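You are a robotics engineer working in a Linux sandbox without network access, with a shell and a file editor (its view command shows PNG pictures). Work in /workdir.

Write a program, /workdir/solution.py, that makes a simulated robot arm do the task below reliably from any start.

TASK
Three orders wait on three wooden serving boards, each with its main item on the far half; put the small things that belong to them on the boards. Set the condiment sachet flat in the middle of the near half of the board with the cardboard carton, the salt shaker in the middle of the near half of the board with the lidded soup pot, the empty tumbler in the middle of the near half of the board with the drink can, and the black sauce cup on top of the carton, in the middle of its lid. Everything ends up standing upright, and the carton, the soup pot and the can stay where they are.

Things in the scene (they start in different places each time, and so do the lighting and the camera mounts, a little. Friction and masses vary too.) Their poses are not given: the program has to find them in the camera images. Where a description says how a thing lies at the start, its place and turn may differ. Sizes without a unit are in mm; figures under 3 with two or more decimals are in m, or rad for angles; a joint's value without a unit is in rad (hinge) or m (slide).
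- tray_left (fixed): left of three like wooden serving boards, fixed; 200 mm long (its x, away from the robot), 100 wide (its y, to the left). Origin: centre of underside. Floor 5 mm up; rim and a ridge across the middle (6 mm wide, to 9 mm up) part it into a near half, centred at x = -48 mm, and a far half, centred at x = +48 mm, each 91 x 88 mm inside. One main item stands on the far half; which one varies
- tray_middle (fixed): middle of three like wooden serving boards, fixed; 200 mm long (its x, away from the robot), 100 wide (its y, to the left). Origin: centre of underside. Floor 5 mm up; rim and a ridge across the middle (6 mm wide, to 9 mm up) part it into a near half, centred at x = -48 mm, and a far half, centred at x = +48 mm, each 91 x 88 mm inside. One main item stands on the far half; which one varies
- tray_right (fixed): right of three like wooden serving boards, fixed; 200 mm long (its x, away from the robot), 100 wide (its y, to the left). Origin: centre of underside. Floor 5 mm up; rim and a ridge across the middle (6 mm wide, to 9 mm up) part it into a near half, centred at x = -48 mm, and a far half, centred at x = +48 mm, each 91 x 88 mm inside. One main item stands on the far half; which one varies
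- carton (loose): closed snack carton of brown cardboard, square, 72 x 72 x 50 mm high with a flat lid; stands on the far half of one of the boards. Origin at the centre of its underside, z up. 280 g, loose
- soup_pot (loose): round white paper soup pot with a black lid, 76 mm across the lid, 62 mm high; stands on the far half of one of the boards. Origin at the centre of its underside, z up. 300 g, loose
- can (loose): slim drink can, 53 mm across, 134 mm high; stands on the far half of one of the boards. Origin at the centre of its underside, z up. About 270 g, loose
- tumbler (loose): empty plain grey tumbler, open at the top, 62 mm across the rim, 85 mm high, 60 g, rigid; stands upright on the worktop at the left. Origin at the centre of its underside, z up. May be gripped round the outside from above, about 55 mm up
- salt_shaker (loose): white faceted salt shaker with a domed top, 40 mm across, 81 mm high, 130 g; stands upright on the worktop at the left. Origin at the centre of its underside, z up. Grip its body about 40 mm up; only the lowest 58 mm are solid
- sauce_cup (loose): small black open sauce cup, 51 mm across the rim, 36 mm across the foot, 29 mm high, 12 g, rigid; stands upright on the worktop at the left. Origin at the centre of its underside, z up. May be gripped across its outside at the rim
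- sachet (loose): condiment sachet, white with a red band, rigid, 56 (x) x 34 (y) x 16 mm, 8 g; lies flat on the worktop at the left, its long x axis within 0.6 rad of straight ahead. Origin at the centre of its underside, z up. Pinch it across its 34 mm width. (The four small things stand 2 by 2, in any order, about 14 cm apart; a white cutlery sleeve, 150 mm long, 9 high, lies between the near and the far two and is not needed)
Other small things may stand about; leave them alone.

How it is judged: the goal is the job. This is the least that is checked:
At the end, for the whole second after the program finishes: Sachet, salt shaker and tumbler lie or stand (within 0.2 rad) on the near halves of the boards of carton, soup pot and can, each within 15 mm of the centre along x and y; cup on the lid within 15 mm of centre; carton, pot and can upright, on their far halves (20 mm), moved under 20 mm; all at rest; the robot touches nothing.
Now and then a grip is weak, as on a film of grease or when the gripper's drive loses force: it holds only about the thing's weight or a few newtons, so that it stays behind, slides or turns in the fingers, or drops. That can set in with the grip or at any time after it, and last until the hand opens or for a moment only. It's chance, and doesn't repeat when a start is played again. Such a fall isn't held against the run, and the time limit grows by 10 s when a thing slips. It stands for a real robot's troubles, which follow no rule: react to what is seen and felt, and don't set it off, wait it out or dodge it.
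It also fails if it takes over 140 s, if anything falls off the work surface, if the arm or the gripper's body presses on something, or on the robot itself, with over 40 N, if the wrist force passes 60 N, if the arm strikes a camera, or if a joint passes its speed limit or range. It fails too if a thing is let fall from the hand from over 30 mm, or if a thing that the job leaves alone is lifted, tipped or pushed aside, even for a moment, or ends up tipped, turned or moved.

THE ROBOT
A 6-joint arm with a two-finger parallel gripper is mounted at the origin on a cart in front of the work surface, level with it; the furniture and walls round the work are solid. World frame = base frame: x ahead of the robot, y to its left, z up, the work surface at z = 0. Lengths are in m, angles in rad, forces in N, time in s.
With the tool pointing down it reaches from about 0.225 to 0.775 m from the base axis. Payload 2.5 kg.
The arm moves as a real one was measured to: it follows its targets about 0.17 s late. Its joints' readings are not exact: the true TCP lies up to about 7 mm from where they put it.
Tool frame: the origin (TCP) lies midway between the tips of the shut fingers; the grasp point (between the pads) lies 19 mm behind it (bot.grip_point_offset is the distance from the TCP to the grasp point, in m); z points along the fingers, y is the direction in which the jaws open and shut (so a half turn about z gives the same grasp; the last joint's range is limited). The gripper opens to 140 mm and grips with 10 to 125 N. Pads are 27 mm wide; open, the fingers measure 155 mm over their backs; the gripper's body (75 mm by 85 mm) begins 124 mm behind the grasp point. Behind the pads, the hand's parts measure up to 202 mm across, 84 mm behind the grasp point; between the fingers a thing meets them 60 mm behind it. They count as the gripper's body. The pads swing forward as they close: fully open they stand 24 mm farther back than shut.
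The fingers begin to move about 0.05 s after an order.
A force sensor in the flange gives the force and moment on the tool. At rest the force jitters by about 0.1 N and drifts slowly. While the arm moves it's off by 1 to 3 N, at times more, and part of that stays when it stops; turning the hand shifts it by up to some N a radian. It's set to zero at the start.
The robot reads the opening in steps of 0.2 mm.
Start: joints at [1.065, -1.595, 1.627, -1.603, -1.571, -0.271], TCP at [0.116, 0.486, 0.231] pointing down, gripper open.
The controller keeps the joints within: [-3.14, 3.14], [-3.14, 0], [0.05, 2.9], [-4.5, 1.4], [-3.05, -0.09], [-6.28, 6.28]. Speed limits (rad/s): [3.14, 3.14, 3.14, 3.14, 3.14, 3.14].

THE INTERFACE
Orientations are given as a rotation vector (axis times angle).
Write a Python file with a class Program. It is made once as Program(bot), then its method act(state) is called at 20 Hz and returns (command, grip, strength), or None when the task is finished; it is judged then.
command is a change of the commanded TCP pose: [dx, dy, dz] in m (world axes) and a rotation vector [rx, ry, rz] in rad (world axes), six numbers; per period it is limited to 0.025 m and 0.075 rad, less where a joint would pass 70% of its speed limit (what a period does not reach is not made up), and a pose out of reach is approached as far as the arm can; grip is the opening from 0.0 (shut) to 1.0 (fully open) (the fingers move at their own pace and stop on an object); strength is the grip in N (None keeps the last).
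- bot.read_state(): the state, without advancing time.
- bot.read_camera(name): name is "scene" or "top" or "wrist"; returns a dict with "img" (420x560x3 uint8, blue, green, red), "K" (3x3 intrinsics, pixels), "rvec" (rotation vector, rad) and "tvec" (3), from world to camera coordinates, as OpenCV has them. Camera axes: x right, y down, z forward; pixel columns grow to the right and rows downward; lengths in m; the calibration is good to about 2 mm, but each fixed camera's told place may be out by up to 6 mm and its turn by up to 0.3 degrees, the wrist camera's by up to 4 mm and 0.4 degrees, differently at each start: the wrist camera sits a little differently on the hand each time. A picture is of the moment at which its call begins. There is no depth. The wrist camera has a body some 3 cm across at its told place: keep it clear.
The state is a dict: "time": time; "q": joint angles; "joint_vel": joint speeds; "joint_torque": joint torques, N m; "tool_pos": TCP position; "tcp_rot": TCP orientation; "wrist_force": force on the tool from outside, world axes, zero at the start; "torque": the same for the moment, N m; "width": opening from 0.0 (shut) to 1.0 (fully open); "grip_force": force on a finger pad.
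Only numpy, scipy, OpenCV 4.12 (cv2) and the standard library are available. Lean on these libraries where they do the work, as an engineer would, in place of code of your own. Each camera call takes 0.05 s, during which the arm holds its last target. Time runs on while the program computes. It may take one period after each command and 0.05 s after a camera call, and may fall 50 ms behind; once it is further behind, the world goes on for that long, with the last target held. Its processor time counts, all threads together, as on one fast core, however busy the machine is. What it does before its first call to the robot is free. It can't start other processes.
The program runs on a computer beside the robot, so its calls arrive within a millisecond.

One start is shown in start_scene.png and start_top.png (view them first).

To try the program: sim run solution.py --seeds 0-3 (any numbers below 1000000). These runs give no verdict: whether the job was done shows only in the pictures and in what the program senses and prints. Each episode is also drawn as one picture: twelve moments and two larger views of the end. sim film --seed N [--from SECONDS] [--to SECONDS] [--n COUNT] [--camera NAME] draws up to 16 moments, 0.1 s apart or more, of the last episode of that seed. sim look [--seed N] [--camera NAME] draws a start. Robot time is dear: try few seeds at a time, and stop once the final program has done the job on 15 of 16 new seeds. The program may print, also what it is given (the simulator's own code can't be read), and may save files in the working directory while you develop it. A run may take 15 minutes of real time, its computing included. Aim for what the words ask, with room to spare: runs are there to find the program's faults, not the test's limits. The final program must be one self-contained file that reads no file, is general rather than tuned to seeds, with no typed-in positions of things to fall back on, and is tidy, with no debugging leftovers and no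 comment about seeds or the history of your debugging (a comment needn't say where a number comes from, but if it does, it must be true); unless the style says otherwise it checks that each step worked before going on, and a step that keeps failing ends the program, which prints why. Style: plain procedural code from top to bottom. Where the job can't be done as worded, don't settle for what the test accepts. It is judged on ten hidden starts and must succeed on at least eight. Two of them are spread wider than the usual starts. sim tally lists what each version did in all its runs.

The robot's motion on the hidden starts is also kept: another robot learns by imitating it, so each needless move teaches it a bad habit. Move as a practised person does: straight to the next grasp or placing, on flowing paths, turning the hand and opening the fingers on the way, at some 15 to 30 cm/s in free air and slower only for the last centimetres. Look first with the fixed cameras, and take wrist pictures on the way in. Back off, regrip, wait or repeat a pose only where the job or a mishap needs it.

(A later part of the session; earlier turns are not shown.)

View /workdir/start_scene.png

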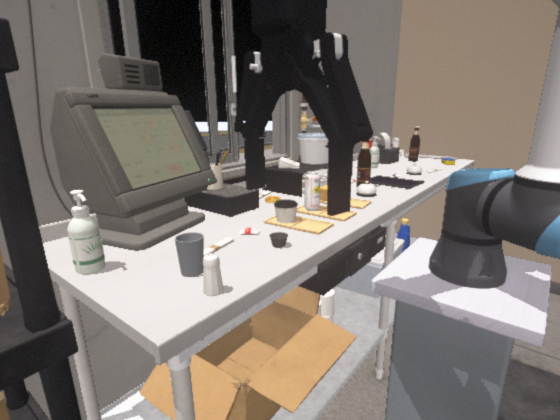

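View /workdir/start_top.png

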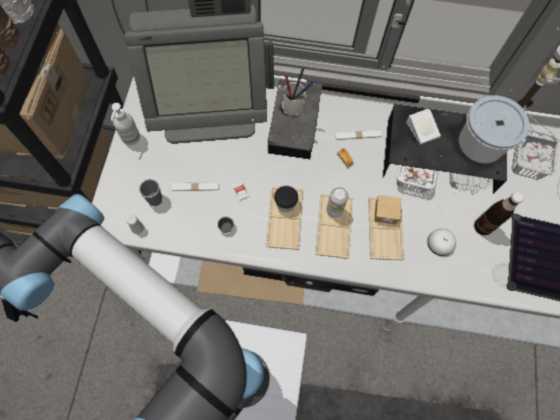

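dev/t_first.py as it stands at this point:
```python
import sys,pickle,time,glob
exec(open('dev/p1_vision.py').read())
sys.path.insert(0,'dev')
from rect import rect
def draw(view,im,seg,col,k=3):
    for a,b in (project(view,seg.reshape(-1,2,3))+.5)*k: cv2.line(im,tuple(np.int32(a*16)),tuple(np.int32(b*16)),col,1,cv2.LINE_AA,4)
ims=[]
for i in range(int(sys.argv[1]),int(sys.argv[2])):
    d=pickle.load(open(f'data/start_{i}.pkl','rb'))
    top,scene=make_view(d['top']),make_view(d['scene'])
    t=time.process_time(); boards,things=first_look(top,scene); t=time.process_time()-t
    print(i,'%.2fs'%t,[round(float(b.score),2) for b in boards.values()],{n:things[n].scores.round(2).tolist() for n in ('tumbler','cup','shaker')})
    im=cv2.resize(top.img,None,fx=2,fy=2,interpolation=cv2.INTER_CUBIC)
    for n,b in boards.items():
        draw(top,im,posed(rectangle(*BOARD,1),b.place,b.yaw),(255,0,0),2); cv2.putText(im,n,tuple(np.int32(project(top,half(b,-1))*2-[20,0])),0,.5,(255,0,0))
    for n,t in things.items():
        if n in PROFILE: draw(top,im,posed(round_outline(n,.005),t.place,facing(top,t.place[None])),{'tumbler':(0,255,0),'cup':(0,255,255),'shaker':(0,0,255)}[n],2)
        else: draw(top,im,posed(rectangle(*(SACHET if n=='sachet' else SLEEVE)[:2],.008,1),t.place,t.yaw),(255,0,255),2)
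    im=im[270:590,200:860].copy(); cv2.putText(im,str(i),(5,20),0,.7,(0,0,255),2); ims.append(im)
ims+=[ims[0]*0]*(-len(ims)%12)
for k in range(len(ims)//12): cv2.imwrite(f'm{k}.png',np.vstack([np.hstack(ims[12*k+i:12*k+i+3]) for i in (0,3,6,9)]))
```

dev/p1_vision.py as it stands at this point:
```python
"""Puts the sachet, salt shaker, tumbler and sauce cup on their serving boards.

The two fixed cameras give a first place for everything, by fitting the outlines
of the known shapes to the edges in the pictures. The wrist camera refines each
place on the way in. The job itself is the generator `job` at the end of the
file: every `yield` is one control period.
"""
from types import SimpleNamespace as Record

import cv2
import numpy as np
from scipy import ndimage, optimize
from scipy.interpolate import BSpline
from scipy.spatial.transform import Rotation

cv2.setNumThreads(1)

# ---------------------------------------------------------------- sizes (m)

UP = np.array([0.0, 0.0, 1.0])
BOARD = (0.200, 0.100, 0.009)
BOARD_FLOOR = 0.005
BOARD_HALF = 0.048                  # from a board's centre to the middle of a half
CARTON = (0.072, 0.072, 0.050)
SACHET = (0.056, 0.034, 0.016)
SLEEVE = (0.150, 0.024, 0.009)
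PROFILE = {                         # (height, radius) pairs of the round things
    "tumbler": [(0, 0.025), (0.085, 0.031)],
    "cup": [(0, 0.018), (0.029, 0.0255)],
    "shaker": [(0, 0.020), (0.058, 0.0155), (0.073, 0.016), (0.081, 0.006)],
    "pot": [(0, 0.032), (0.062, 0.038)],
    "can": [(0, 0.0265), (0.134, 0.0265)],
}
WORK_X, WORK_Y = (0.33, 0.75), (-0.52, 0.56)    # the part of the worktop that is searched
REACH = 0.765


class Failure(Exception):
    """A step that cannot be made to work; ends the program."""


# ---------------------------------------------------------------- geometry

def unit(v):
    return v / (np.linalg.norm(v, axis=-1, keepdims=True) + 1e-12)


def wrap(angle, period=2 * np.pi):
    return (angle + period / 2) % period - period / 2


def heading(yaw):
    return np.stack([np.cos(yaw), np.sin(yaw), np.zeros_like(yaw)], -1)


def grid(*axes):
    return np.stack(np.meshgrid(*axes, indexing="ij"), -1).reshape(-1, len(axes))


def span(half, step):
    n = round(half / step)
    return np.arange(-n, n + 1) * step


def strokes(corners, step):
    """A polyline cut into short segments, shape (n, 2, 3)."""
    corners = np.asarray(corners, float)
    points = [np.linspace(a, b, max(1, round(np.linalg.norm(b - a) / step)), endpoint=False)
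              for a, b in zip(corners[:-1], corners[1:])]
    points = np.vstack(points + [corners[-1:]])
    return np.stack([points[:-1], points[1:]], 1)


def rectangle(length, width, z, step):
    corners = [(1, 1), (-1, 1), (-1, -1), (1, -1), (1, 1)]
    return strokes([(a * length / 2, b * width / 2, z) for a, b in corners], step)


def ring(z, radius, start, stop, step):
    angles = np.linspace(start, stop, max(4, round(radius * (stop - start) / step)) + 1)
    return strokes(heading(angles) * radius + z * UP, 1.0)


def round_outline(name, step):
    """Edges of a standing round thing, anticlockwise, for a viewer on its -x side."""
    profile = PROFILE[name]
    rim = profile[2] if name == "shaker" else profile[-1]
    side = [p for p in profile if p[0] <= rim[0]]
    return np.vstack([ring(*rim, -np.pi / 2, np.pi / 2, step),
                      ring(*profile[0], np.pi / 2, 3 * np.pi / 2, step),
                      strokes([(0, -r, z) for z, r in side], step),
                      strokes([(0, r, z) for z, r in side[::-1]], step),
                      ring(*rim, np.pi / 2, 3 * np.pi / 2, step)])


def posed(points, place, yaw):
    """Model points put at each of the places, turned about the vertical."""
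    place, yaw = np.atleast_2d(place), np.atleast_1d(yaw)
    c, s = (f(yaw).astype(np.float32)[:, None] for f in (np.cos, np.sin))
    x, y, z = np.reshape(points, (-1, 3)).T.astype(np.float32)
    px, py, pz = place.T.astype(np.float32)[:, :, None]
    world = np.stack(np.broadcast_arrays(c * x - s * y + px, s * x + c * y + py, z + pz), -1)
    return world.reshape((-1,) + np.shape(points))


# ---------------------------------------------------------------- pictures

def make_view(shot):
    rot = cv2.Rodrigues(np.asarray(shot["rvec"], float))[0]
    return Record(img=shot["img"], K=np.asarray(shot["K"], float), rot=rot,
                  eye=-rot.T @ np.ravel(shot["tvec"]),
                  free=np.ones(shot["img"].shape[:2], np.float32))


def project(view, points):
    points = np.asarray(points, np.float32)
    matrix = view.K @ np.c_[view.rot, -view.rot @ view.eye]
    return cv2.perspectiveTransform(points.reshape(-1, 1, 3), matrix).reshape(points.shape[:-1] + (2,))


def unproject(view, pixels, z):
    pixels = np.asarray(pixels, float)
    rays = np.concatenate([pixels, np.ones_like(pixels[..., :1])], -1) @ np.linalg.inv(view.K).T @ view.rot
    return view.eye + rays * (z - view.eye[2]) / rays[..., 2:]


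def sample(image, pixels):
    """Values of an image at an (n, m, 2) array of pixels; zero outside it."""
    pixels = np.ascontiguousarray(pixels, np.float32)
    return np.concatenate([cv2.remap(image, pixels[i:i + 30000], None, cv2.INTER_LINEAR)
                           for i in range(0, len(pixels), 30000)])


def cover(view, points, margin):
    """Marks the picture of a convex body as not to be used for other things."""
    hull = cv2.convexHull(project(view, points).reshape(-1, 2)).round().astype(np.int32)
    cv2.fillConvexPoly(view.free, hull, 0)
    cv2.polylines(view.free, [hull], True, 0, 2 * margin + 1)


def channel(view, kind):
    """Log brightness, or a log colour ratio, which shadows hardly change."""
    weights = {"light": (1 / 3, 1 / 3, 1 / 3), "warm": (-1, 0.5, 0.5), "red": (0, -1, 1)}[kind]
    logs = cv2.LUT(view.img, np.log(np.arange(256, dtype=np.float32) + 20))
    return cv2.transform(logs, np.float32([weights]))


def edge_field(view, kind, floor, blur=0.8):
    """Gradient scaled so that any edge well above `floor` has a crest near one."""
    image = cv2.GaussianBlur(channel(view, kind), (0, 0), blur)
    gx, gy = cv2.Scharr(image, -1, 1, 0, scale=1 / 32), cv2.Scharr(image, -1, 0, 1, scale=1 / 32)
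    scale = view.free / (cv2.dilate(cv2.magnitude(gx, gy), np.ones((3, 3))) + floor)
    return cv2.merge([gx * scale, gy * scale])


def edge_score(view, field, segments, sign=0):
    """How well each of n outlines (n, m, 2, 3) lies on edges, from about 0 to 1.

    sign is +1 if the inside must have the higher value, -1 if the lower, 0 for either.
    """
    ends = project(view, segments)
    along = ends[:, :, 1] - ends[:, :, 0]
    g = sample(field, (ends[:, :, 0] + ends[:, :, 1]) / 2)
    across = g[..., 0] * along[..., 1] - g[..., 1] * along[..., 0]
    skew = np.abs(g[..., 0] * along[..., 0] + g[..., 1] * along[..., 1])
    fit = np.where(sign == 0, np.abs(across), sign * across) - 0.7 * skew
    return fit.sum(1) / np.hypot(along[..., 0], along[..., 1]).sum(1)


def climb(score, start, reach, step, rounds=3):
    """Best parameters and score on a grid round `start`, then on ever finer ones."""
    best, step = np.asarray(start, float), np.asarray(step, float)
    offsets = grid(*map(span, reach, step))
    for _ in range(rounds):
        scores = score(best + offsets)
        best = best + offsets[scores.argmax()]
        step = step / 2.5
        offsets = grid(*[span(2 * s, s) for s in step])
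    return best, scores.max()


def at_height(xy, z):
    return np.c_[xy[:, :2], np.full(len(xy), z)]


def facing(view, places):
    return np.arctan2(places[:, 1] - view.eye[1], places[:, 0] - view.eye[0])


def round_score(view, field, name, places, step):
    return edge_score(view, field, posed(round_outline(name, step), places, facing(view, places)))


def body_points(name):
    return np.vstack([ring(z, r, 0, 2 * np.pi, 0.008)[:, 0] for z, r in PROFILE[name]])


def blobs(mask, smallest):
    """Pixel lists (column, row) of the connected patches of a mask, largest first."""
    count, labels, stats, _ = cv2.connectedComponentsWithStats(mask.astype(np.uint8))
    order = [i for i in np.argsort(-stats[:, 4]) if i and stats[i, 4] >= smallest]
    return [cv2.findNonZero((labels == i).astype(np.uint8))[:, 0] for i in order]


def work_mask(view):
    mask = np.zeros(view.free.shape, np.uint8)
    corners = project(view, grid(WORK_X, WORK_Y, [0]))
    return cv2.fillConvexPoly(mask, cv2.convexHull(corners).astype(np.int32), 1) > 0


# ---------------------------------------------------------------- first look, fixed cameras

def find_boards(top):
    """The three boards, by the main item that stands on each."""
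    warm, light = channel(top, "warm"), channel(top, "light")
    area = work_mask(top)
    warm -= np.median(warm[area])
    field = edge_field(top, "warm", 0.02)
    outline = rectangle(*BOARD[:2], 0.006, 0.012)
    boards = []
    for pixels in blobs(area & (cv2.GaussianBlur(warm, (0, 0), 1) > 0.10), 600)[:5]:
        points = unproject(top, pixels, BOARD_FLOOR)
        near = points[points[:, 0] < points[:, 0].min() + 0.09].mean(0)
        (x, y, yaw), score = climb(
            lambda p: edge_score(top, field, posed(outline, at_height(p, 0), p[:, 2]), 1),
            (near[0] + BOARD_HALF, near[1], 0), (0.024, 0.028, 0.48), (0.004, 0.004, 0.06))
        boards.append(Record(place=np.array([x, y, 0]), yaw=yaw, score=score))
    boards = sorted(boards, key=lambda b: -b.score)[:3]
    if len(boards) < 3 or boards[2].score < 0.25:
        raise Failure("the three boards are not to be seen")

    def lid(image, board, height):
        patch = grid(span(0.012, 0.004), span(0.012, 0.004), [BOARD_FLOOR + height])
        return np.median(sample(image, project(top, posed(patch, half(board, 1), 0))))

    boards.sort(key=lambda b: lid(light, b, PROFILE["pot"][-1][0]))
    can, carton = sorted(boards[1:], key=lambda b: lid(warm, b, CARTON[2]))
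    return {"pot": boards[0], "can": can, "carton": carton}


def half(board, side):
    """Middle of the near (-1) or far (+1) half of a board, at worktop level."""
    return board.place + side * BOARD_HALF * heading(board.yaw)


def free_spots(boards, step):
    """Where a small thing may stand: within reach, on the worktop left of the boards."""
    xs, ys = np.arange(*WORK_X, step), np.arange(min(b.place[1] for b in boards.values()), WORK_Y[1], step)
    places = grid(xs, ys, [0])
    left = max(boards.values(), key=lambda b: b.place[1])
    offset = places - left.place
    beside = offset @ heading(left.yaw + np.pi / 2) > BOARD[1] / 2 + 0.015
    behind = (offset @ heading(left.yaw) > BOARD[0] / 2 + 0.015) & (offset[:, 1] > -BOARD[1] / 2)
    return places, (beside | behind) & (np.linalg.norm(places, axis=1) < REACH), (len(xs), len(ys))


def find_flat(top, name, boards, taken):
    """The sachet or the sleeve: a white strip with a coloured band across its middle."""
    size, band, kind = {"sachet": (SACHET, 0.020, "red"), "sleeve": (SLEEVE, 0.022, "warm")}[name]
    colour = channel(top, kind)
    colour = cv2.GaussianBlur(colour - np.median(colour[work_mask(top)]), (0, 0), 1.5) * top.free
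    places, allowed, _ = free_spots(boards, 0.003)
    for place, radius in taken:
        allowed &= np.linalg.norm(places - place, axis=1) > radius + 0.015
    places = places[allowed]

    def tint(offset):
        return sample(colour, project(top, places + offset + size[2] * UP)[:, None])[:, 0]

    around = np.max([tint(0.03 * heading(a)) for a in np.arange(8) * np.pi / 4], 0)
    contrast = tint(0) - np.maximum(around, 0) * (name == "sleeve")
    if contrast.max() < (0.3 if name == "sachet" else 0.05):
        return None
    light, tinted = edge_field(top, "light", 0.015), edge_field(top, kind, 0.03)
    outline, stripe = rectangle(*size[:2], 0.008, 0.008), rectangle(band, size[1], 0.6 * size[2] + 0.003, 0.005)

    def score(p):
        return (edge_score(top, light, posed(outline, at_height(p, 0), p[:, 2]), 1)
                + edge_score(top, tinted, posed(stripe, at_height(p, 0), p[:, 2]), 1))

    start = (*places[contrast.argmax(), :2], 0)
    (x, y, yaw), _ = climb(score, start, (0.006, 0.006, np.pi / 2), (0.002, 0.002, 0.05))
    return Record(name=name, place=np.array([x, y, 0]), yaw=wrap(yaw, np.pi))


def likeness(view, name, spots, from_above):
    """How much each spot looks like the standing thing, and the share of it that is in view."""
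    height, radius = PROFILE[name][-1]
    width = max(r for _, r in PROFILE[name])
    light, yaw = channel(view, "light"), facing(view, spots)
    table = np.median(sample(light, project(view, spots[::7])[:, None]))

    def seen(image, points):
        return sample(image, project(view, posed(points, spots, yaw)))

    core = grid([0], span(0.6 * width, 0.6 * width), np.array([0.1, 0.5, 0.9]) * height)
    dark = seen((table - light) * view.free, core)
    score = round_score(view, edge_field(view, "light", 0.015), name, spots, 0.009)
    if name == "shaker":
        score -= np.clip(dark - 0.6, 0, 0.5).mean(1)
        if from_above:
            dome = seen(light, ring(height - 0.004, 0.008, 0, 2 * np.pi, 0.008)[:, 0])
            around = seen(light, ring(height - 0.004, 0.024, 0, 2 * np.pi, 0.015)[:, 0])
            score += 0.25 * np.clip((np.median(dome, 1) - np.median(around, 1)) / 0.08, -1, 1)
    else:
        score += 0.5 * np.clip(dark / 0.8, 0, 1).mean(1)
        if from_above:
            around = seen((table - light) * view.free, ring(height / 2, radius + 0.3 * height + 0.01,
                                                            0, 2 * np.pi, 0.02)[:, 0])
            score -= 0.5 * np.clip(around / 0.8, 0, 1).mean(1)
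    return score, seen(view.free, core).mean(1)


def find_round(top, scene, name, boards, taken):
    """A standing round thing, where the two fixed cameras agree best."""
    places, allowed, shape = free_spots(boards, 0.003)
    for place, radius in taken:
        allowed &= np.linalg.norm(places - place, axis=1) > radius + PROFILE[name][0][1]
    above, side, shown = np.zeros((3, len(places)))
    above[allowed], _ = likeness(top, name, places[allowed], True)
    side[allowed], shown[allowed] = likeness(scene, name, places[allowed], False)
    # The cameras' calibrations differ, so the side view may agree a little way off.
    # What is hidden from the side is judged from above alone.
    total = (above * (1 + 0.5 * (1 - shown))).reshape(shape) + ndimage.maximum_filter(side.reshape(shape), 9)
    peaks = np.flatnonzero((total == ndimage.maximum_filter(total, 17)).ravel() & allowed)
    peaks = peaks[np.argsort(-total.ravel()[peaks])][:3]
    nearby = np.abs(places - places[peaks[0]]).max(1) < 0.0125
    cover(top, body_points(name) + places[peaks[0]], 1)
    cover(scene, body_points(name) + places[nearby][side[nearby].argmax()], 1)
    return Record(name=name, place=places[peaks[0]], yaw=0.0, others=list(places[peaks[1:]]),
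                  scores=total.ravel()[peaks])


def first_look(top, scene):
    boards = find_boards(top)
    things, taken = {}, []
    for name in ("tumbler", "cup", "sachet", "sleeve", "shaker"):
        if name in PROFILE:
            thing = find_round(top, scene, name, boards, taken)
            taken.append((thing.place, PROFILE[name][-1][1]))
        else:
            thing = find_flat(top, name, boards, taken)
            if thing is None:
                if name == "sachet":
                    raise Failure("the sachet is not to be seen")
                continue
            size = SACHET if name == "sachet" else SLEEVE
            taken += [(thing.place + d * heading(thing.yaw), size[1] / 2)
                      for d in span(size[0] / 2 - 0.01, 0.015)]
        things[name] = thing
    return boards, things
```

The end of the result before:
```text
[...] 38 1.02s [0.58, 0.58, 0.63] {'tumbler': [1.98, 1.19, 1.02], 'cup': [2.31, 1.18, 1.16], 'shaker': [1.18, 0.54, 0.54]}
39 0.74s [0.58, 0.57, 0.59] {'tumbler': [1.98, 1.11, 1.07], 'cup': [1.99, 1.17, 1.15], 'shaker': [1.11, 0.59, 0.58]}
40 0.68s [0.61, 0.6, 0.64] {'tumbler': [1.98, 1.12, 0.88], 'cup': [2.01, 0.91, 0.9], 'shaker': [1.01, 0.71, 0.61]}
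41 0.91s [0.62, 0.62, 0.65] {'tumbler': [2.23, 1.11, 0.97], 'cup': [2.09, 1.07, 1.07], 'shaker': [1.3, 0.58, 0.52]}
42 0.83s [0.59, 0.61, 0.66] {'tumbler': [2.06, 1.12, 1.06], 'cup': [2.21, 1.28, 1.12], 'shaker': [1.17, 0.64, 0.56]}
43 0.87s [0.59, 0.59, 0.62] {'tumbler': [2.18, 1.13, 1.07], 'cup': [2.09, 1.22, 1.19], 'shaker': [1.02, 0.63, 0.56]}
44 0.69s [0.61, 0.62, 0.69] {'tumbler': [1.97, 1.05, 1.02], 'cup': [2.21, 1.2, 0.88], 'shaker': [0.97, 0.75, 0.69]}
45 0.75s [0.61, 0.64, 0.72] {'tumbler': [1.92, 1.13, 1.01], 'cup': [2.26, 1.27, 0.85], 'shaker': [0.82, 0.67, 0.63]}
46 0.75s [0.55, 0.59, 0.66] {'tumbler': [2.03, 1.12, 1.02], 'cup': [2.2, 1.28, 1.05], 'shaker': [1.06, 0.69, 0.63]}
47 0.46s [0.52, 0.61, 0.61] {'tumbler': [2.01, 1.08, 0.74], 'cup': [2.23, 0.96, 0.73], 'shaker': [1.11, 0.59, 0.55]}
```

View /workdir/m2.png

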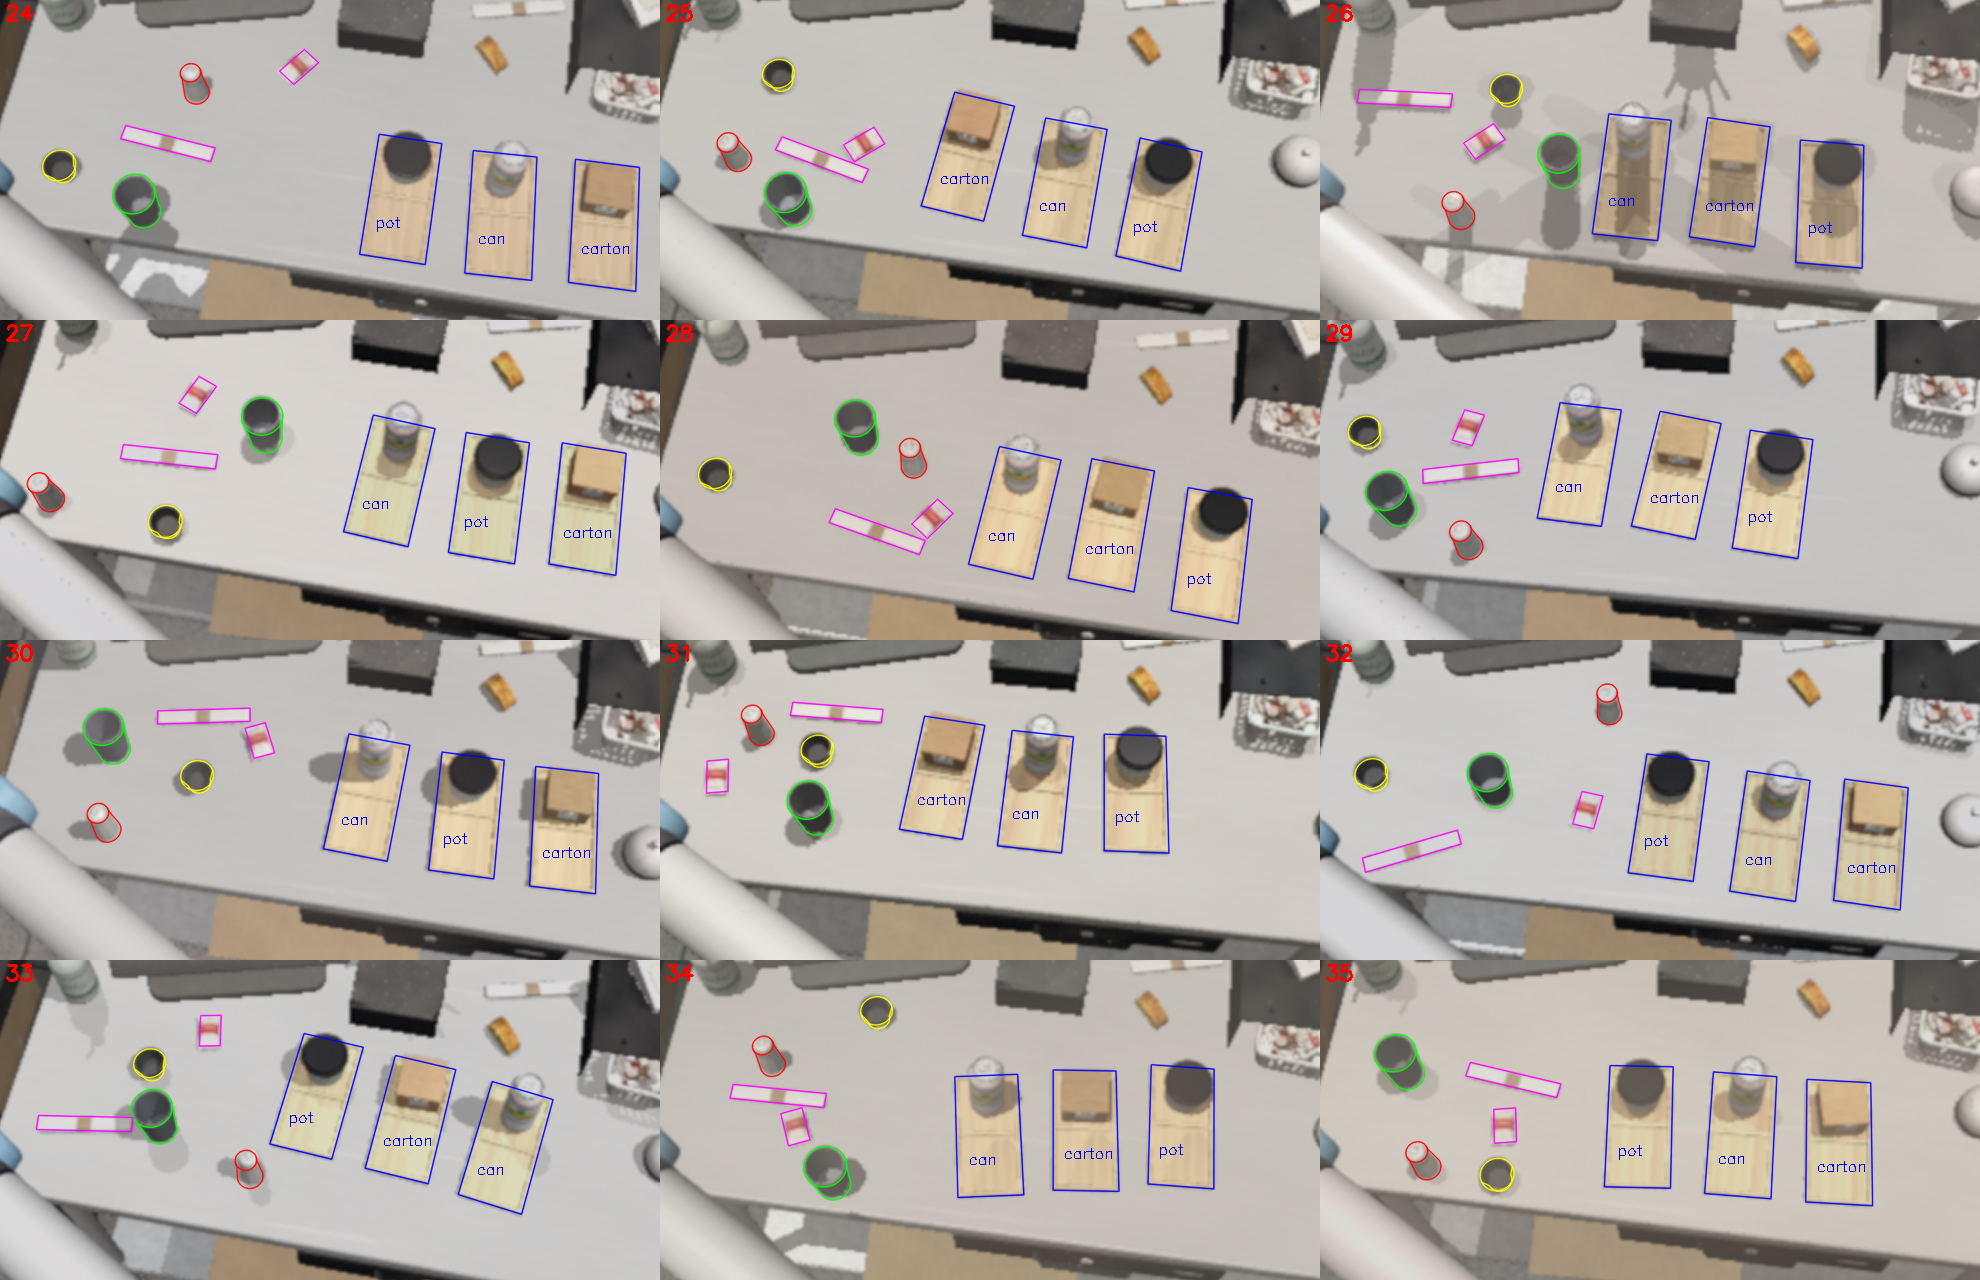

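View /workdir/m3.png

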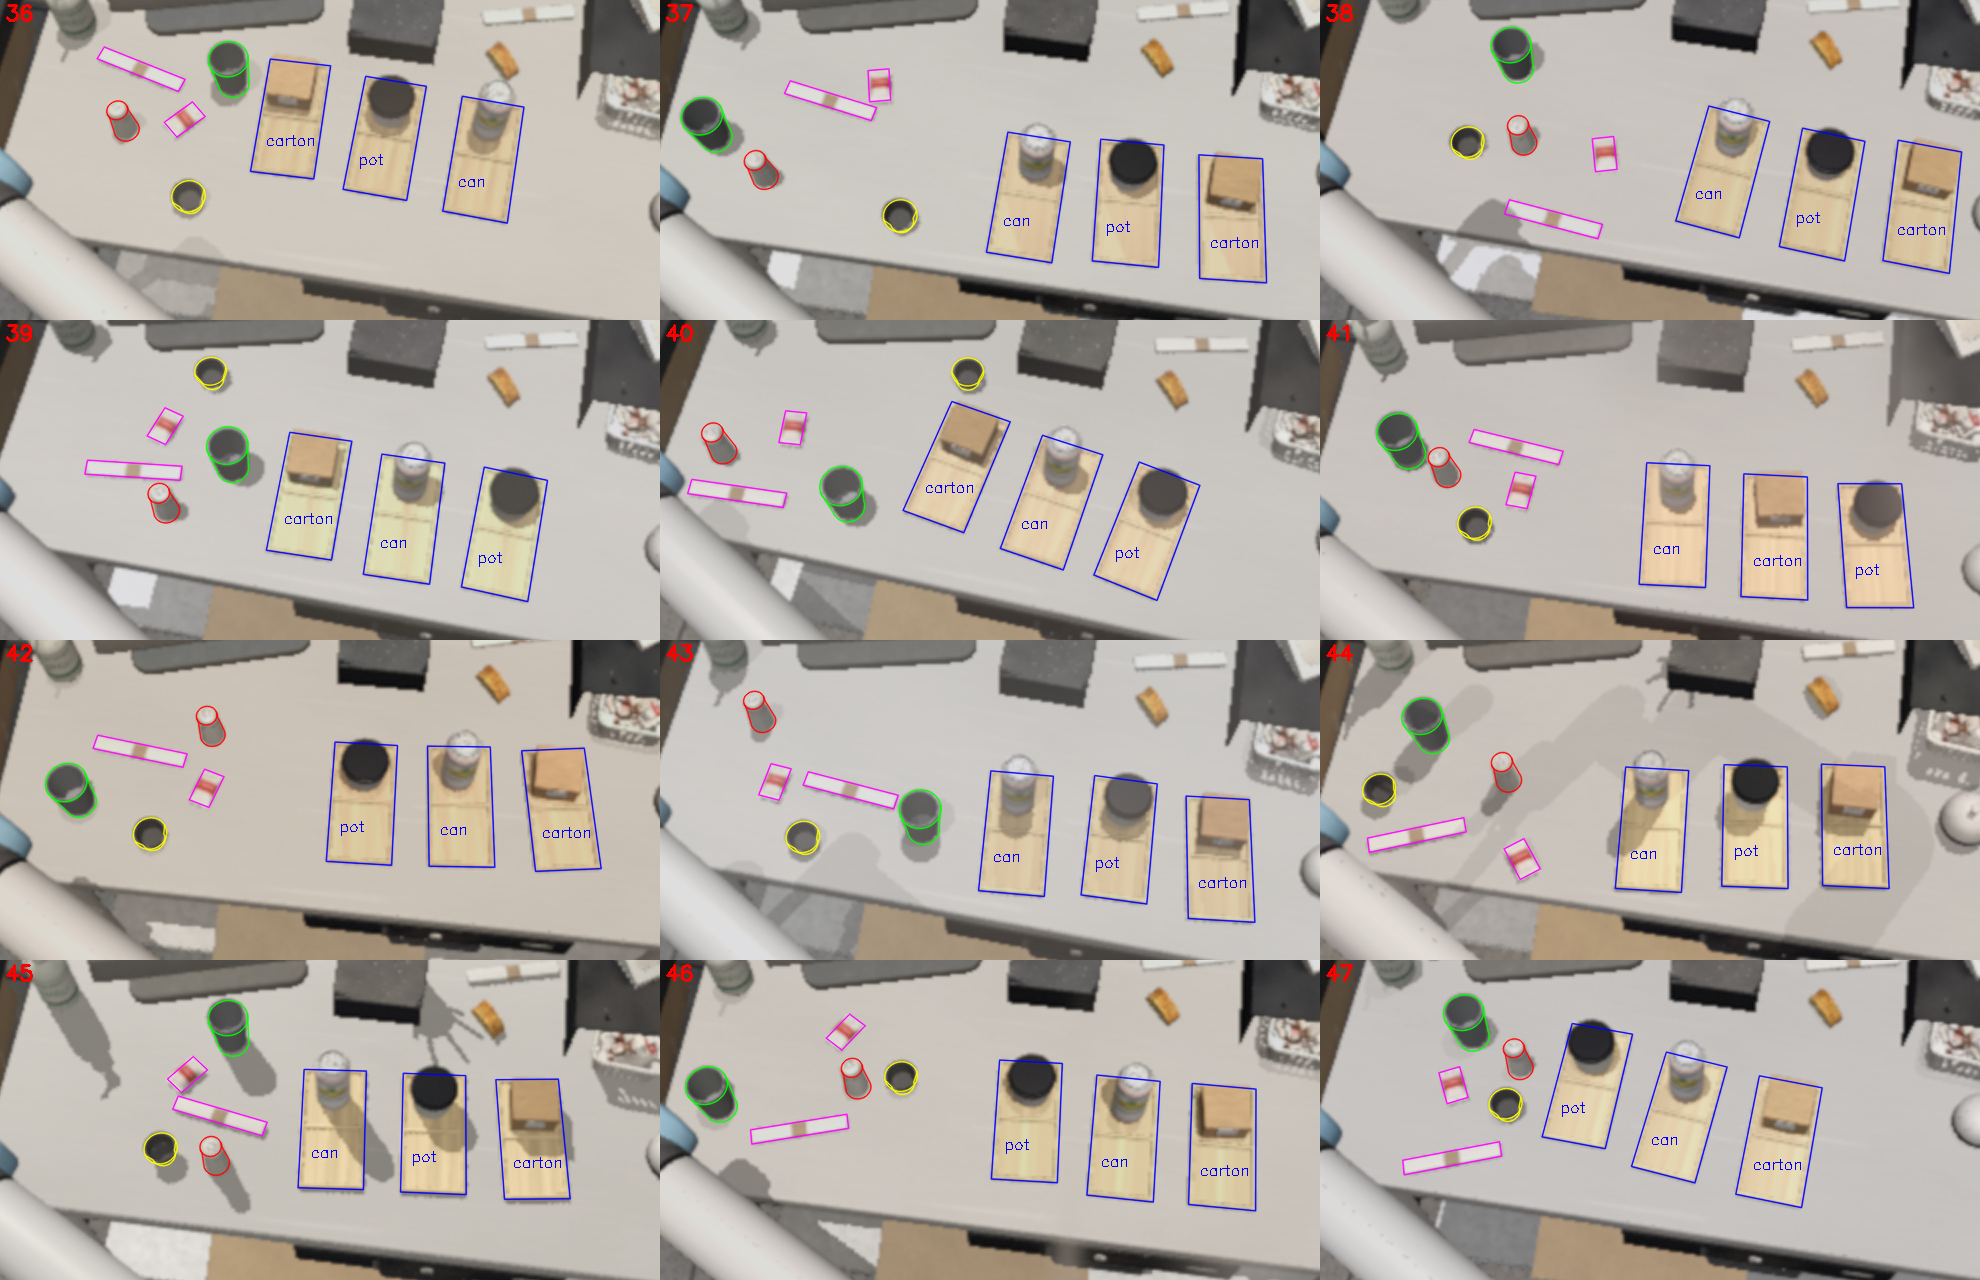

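```bash
cd /workdir; python3 - <<'E'
s=open('dev/p1_vision.py').read()
s=s.replace('''                      for d in span(size[0] / 2 - 0.01, 0.015)]
''','''                      for d in span(size[0] / 2 - 0.01, 0.015)]
            for view in (top, scene):
                cover(view, posed(rectangle(*size[:2], 0.008, 1), thing.place, thing.yaw), 1 if view is top else 0)
''')
s=s.replace('''            score += 0.25 * np.clip((np.median(dome, 1) - np.median(around, 1)) / 0.08, -1, 1)
''','''            bright = np.median(dome, 1) - np.median(around, 1)
            score += 0.25 * np.clip(bright / 0.08, -1, 1) * seen(view.free, [height * UP])[:, 0]
''')
open('dev/p1_vision.py','w').write(s)
E
python3 dev/t_first.py 0 48 | sed "s/.*shaker'://" | paste - - - -
cat > dev/t_cal.py <<'E'
import sys,pickle,time,glob
exec(open('dev/p1_vision.py').read())
def pads(z):
    out=[]
    for s in (-1,1):
        c=[(-.0135,.07,z-.035),(-.0135,.07,z),(.0135,.07,z),(.0135,.0775,z),(.0135,.0775,z-.03)]
        out.append(strokes((np.array(c)*[1,s,1])[::s],.002))
    return np.vstack(out)
res=[];ims=[]
for i in range(48):
    d=pickle.load(open(f'data/start_{i}.pkl','rb'));v=make_view(d['wrist']);st=d['state']
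    T=Rotation.from_rotvec(st['tcp_rot']).as_matrix()
    v.rot=v.rot@T; v.eye=T.T@(v.eye-st['tool_pos'])
    t=time.process_time()
    f=edge_field(v,'light',.05,1.0);o=pads(-.024)
    p,sc=climb(lambda p:edge_score(v,f,posed(o,p[:,:3],p[:,3]),0),[0]*4,(.006,.006,.006,.008),(.0015,.0015,.002,.008),4)
    res.append([*(p*1000),sc,time.process_time()-t])
    if i<4:
        im=cv2.resize(v.img,None,fx=4,fy=4,interpolation=cv2.INTER_NEAREST)
        for a in (project(v,posed(o,p[:3],p[3])[0,:,0])+.5)*4: cv2.circle(im,tuple(np.int32(a)),1,(0,255,0))
        ims.append(np.hstack([im[920:1320,280:600],im[920:1320,1500:1820]]))
np.set_printoptions(precision=2,suppress=True);res=np.array(res);print(res[:16],res.mean(0),res.std(0),res.min(0),res.max(0),sep='\n')
cv2.imwrite('m.png',np.vstack([np.hstack(ims[:2]),np.hstack(ims[2:])]))
E
python3 dev/t_cal.py
```

View /workdir/m.png

```text
 [1.09, 0.72, 0.53]}	 [1.01, 0.56, 0.55]}	 [1.15, 0.61, 0.56]}	 [0.62, 0.62, 0.6]}
 [1.11, 0.61, 0.56]}	 [1.06, 0.62, 0.62]}	 [1.18, 0.59, 0.57]}	 [1.2, 0.64, 0.61]}
 [0.96, 0.63, 0.58]}	 [1.24, 0.63, 0.57]}	 [1.06, 0.66, 0.54]}	 [1.3, 0.64, 0.51]}
 [0.87, 0.69, 0.64]}	 [1.0, 0.61, 0.6]}	 [1.15, 0.61, 0.59]}	 [1.25, 0.58, 0.53]}
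 [1.09, 0.68, 0.51]}	 [1.07, 0.61, 0.6]}	 [0.94, 0.64, 0.59]}	 [0.97, 0.56, 0.51]}
 [0.98, 0.64, 0.61]}	 [1.02, 0.75, 0.62]}	 [1.12, 0.58, 0.56]}	 [1.13, 0.65, 0.63]}
 [1.2, 0.6, 0.56]}	 [1.1, 0.6, 0.56]}	 [1.01, 0.67, 0.67]}	 [1.13, 0.63, 0.53]}
 [1.04, 0.68, 0.5]}	 [1.09, 0.72, 0.52]}	 [1.16, 0.63, 0.52]}	 [1.03, 0.69, 0.63]}
 [0.85, 0.63, 0.5]}	 [0.83, 0.6, 0.58]}	 [0.9, 0.63, 0.57]}	 [0.97, 0.66, 0.59]}
 [1.14, 0.58, 0.55]}	 [1.04, 0.66, 0.56]}	 [1.18, 0.54, 0.54]}	 [1.11, 0.59, 0.58]}
 [1.01, 0.67, 0.61]}	 [1.37, 0.58, 0.52]}	 [1.17, 0.64, 0.56]}	 [1.02, 0.63, 0.56]}
 [0.97, 0.75, 0.69]}	 [0.87, 0.67, 0.63]}	 [1.06, 0.69, 0.67]}	 [1.11, 0.59, 0.53]}
[[ -1.24  -4.5   -1.68  -7.62   0.56   0.04]
 [ -0.8   -0.9   -2.48  -6.14   0.54   0.04]
 [  0.16  -1.86  -2.85   0.64   0.54   0.04]
 [ -1.22  -0.9   -0.61   5.76   0.55   0.04]
 [  1.12  -1.74   1.87  -5.44   0.55   0.04]
 [  3.5   -0.76   0.27  13.25   0.55   0.04]
 [  0.6   -0.6   -4.13 -10.43   0.54   0.04]
 [  0.    -2.64  -2.32  -7.68   0.55   0.04]
 [ -0.6   -2.76  -2.13  -0.32   0.56   0.04]
 [  1.4    0.    -2.32   0.77   0.53   0.04]
 [ -1.26  -4.5    0.61  -0.7    0.54   0.04]
 [  1.74  -2.3   -3.79  10.3    0.54   0.04]
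 [ -2.5    0.     0.32  -1.98   0.56   0.04]
 [  0.6    0.6   -2.67  -0.26   0.54   0.04]
 [ -0.96  -1.    -1.65  -6.59   0.54   0.04]
 [ -1.64  -2.3   -3.01   3.33   0.55   0.04]]
[ 0.42 -1.93 -1.5  -2.11  0.55  0.04]
[1.85 1.56 1.75 5.76 0.01 0.  ]
[ -3.    -5.54  -4.35 -14.91   0.53   0.03]
[ 4.5   1.64  1.87 13.25  0.57  0.04]
```

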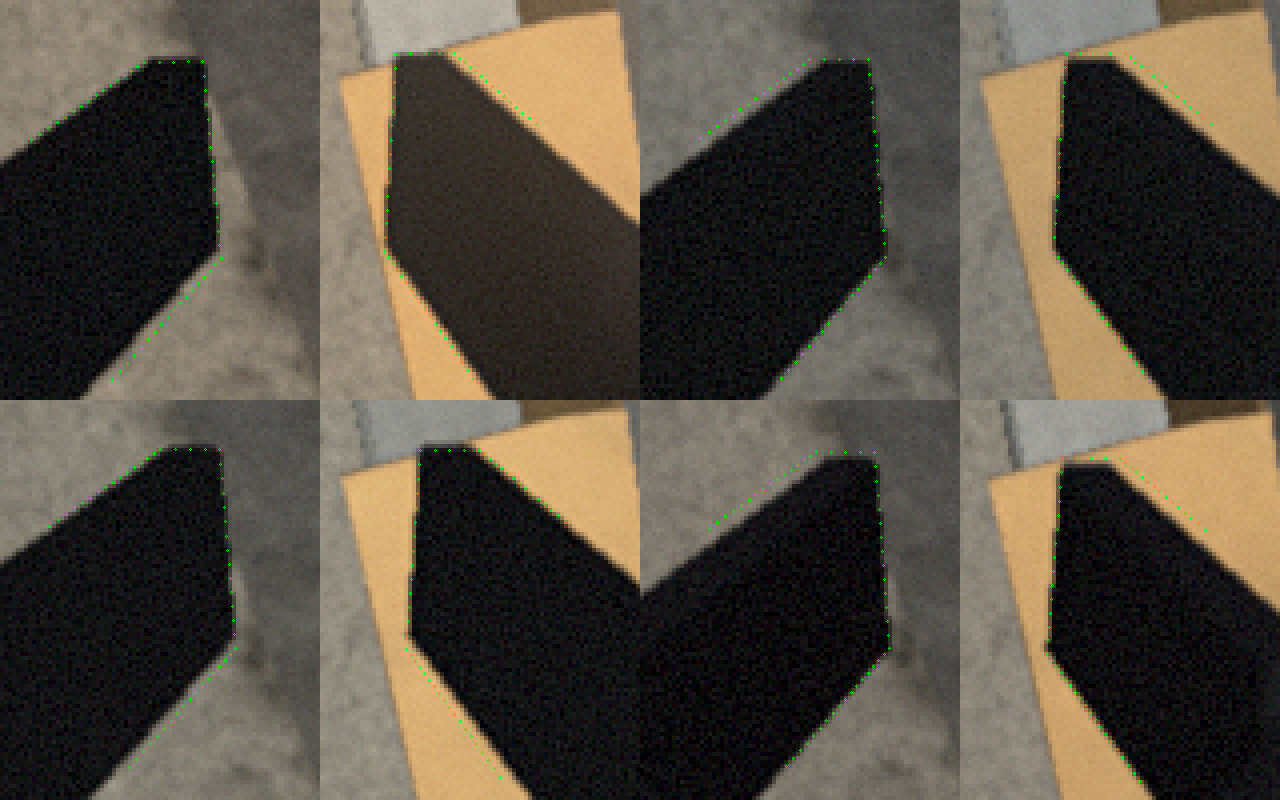

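```bash
cd /workdir; cat > dev/t_cal2.py <<'E'
import sys,pickle,time,glob
exec(open('dev/p1_vision.py').read())
def pads(z,a=.0135,b=.0775):
    out=[]
    for s in (-1,1):
        c=[(-a,.07,z-.035),(-a,.07,z),(a,.07,z),(a,b,z),(a,b,z-.03)]
        out.append(strokes((np.array(c)*[1,s,1])[::s],.002))
    return np.vstack(out)
V=[]
for i in range(48):
    d=pickle.load(open(f'data/start_{i}.pkl','rb'));v=make_view(d['wrist']);st=d['state']
    T=Rotation.from_rotvec(st['tcp_rot']).as_matrix()
    v.rot=v.rot@T; v.eye=T.T@(v.eye-st['tool_pos']);V.append((v,edge_field(v,'light',.05,1.0)))
np.set_printoptions(precision=2,suppress=True)
for a in (.0115,.012,.0125,.013):
  for b in (.0765,.077,.0775,.078):
    o=pads(-.024,a,b);res=[]
    for v,f in V[::2]:
        p,sc=climb(lambda p:edge_score(v,f,posed(o,p[:,:3],p[:,3]),0),[0]*4,(.006,.006,.006,.008),(.0015,.0015,.002,.008),4)
        res.append([*(p*1000),sc])
    print(a,b,np.mean(res,0),np.std(res,0))
for i in (0,3,12,21,32,44,45):
    d=pickle.load(open(f'data/start_{i}.pkl','rb'));b,t=first_look(make_view(d['top']),make_view(d['scene']))
    print(i,t['shaker'].place,t['shaker'].others)
E
python3 dev/t_cal2.py
```

```text
0.0115 0.0765 [ 1.08 -2.29 -1.45 -0.5   0.55] [1.68 1.58 1.9  6.95 0.02]
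0.0115 0.077 [ 0.87 -2.3  -1.32  2.15  0.57] [1.78 1.56 1.87 6.16 0.02]
0.0115 0.0775 [ 0.47 -2.25 -1.35  3.22  0.58] [1.73 1.59 1.86 3.76 0.02]
0.0115 0.078 [ 0.01 -2.22 -1.53  1.47  0.62] [1.65 1.58 1.85 3.38 0.02]
0.012 0.0765 [ 0.72 -2.27 -1.29 -0.15  0.67] [1.63 1.56 1.84 3.41 0.02]
0.012 0.077 [ 0.46 -2.25 -1.25 -0.29  0.7 ] [1.63 1.58 1.86 3.19 0.02]
0.012 0.0775 [ 0.22 -2.24 -1.3  -0.07  0.71] [1.63 1.58 1.84 3.53 0.02]
0.012 0.078 [-0.02 -2.25 -1.4  -0.3   0.72] [1.64 1.58 1.87 3.78 0.01]
0.0125 0.0765 [ 0.5  -2.25 -1.41 -0.97  0.78] [1.61 1.56 1.86 3.43 0.02]
0.0125 0.077 [ 0.34 -2.24 -1.33 -0.64  0.78] [1.62 1.56 1.85 3.32 0.01]
0.0125 0.0775 [ 0.16 -2.24 -1.31 -0.44  0.75] [1.61 1.58 1.86 3.24 0.01]
0.0125 0.078 [ 0.04 -2.25 -1.28 -0.94  0.71] [1.62 1.57 1.84 3.44 0.01]
0.013 0.0765 [ 0.38 -2.24 -1.51 -0.47  0.76] [1.62 1.56 1.87 3.31 0.01]
0.013 0.077 [ 0.24 -2.26 -1.42 -0.7   0.72] [1.63 1.57 1.88 3.34 0.01]
0.013 0.0775 [ 0.17 -2.24 -1.41 -1.03  0.67] [1.63 1.58 1.88 3.46 0.01]
0.013 0.078 [ 0.27 -2.24 -1.46 -1.65  0.62] [1.62 1.57 1.88 3.56 0.01]
0 [0.58 0.25 0.  ] [array([0.37, 0.52, 0.  ]), array([0.4 , 0.51, 0.  ])]
3 [0.35 0.46 0.  ] [array([0.48, 0.22, 0.  ]), array([0.48, 0.19, 0.  ])]
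12 [0.36 0.29 0.  ] [array([0.38, 0.52, 0.  ]), array([0.54, 0.41, 0.  ])]
21 [0.5 0.2 0. ] [array([0.38, 0.52, 0.  ]), array([0.5 , 0.17, 0.  ])]
32 [0.65 0.12 0.  ] [array([0.38, 0.53, 0.  ]), array([0.42, 0.53, 0.  ])]
44 [0.51 0.27 0.  ] [array([0.46, 0.29, 0.  ]), array([0.38, 0.52, 0.  ])]
45 [0.43 0.19 0.  ] [array([0.38, 0.2 , 0.  ]), array([0.39, 0.52, 0.  ])]
```

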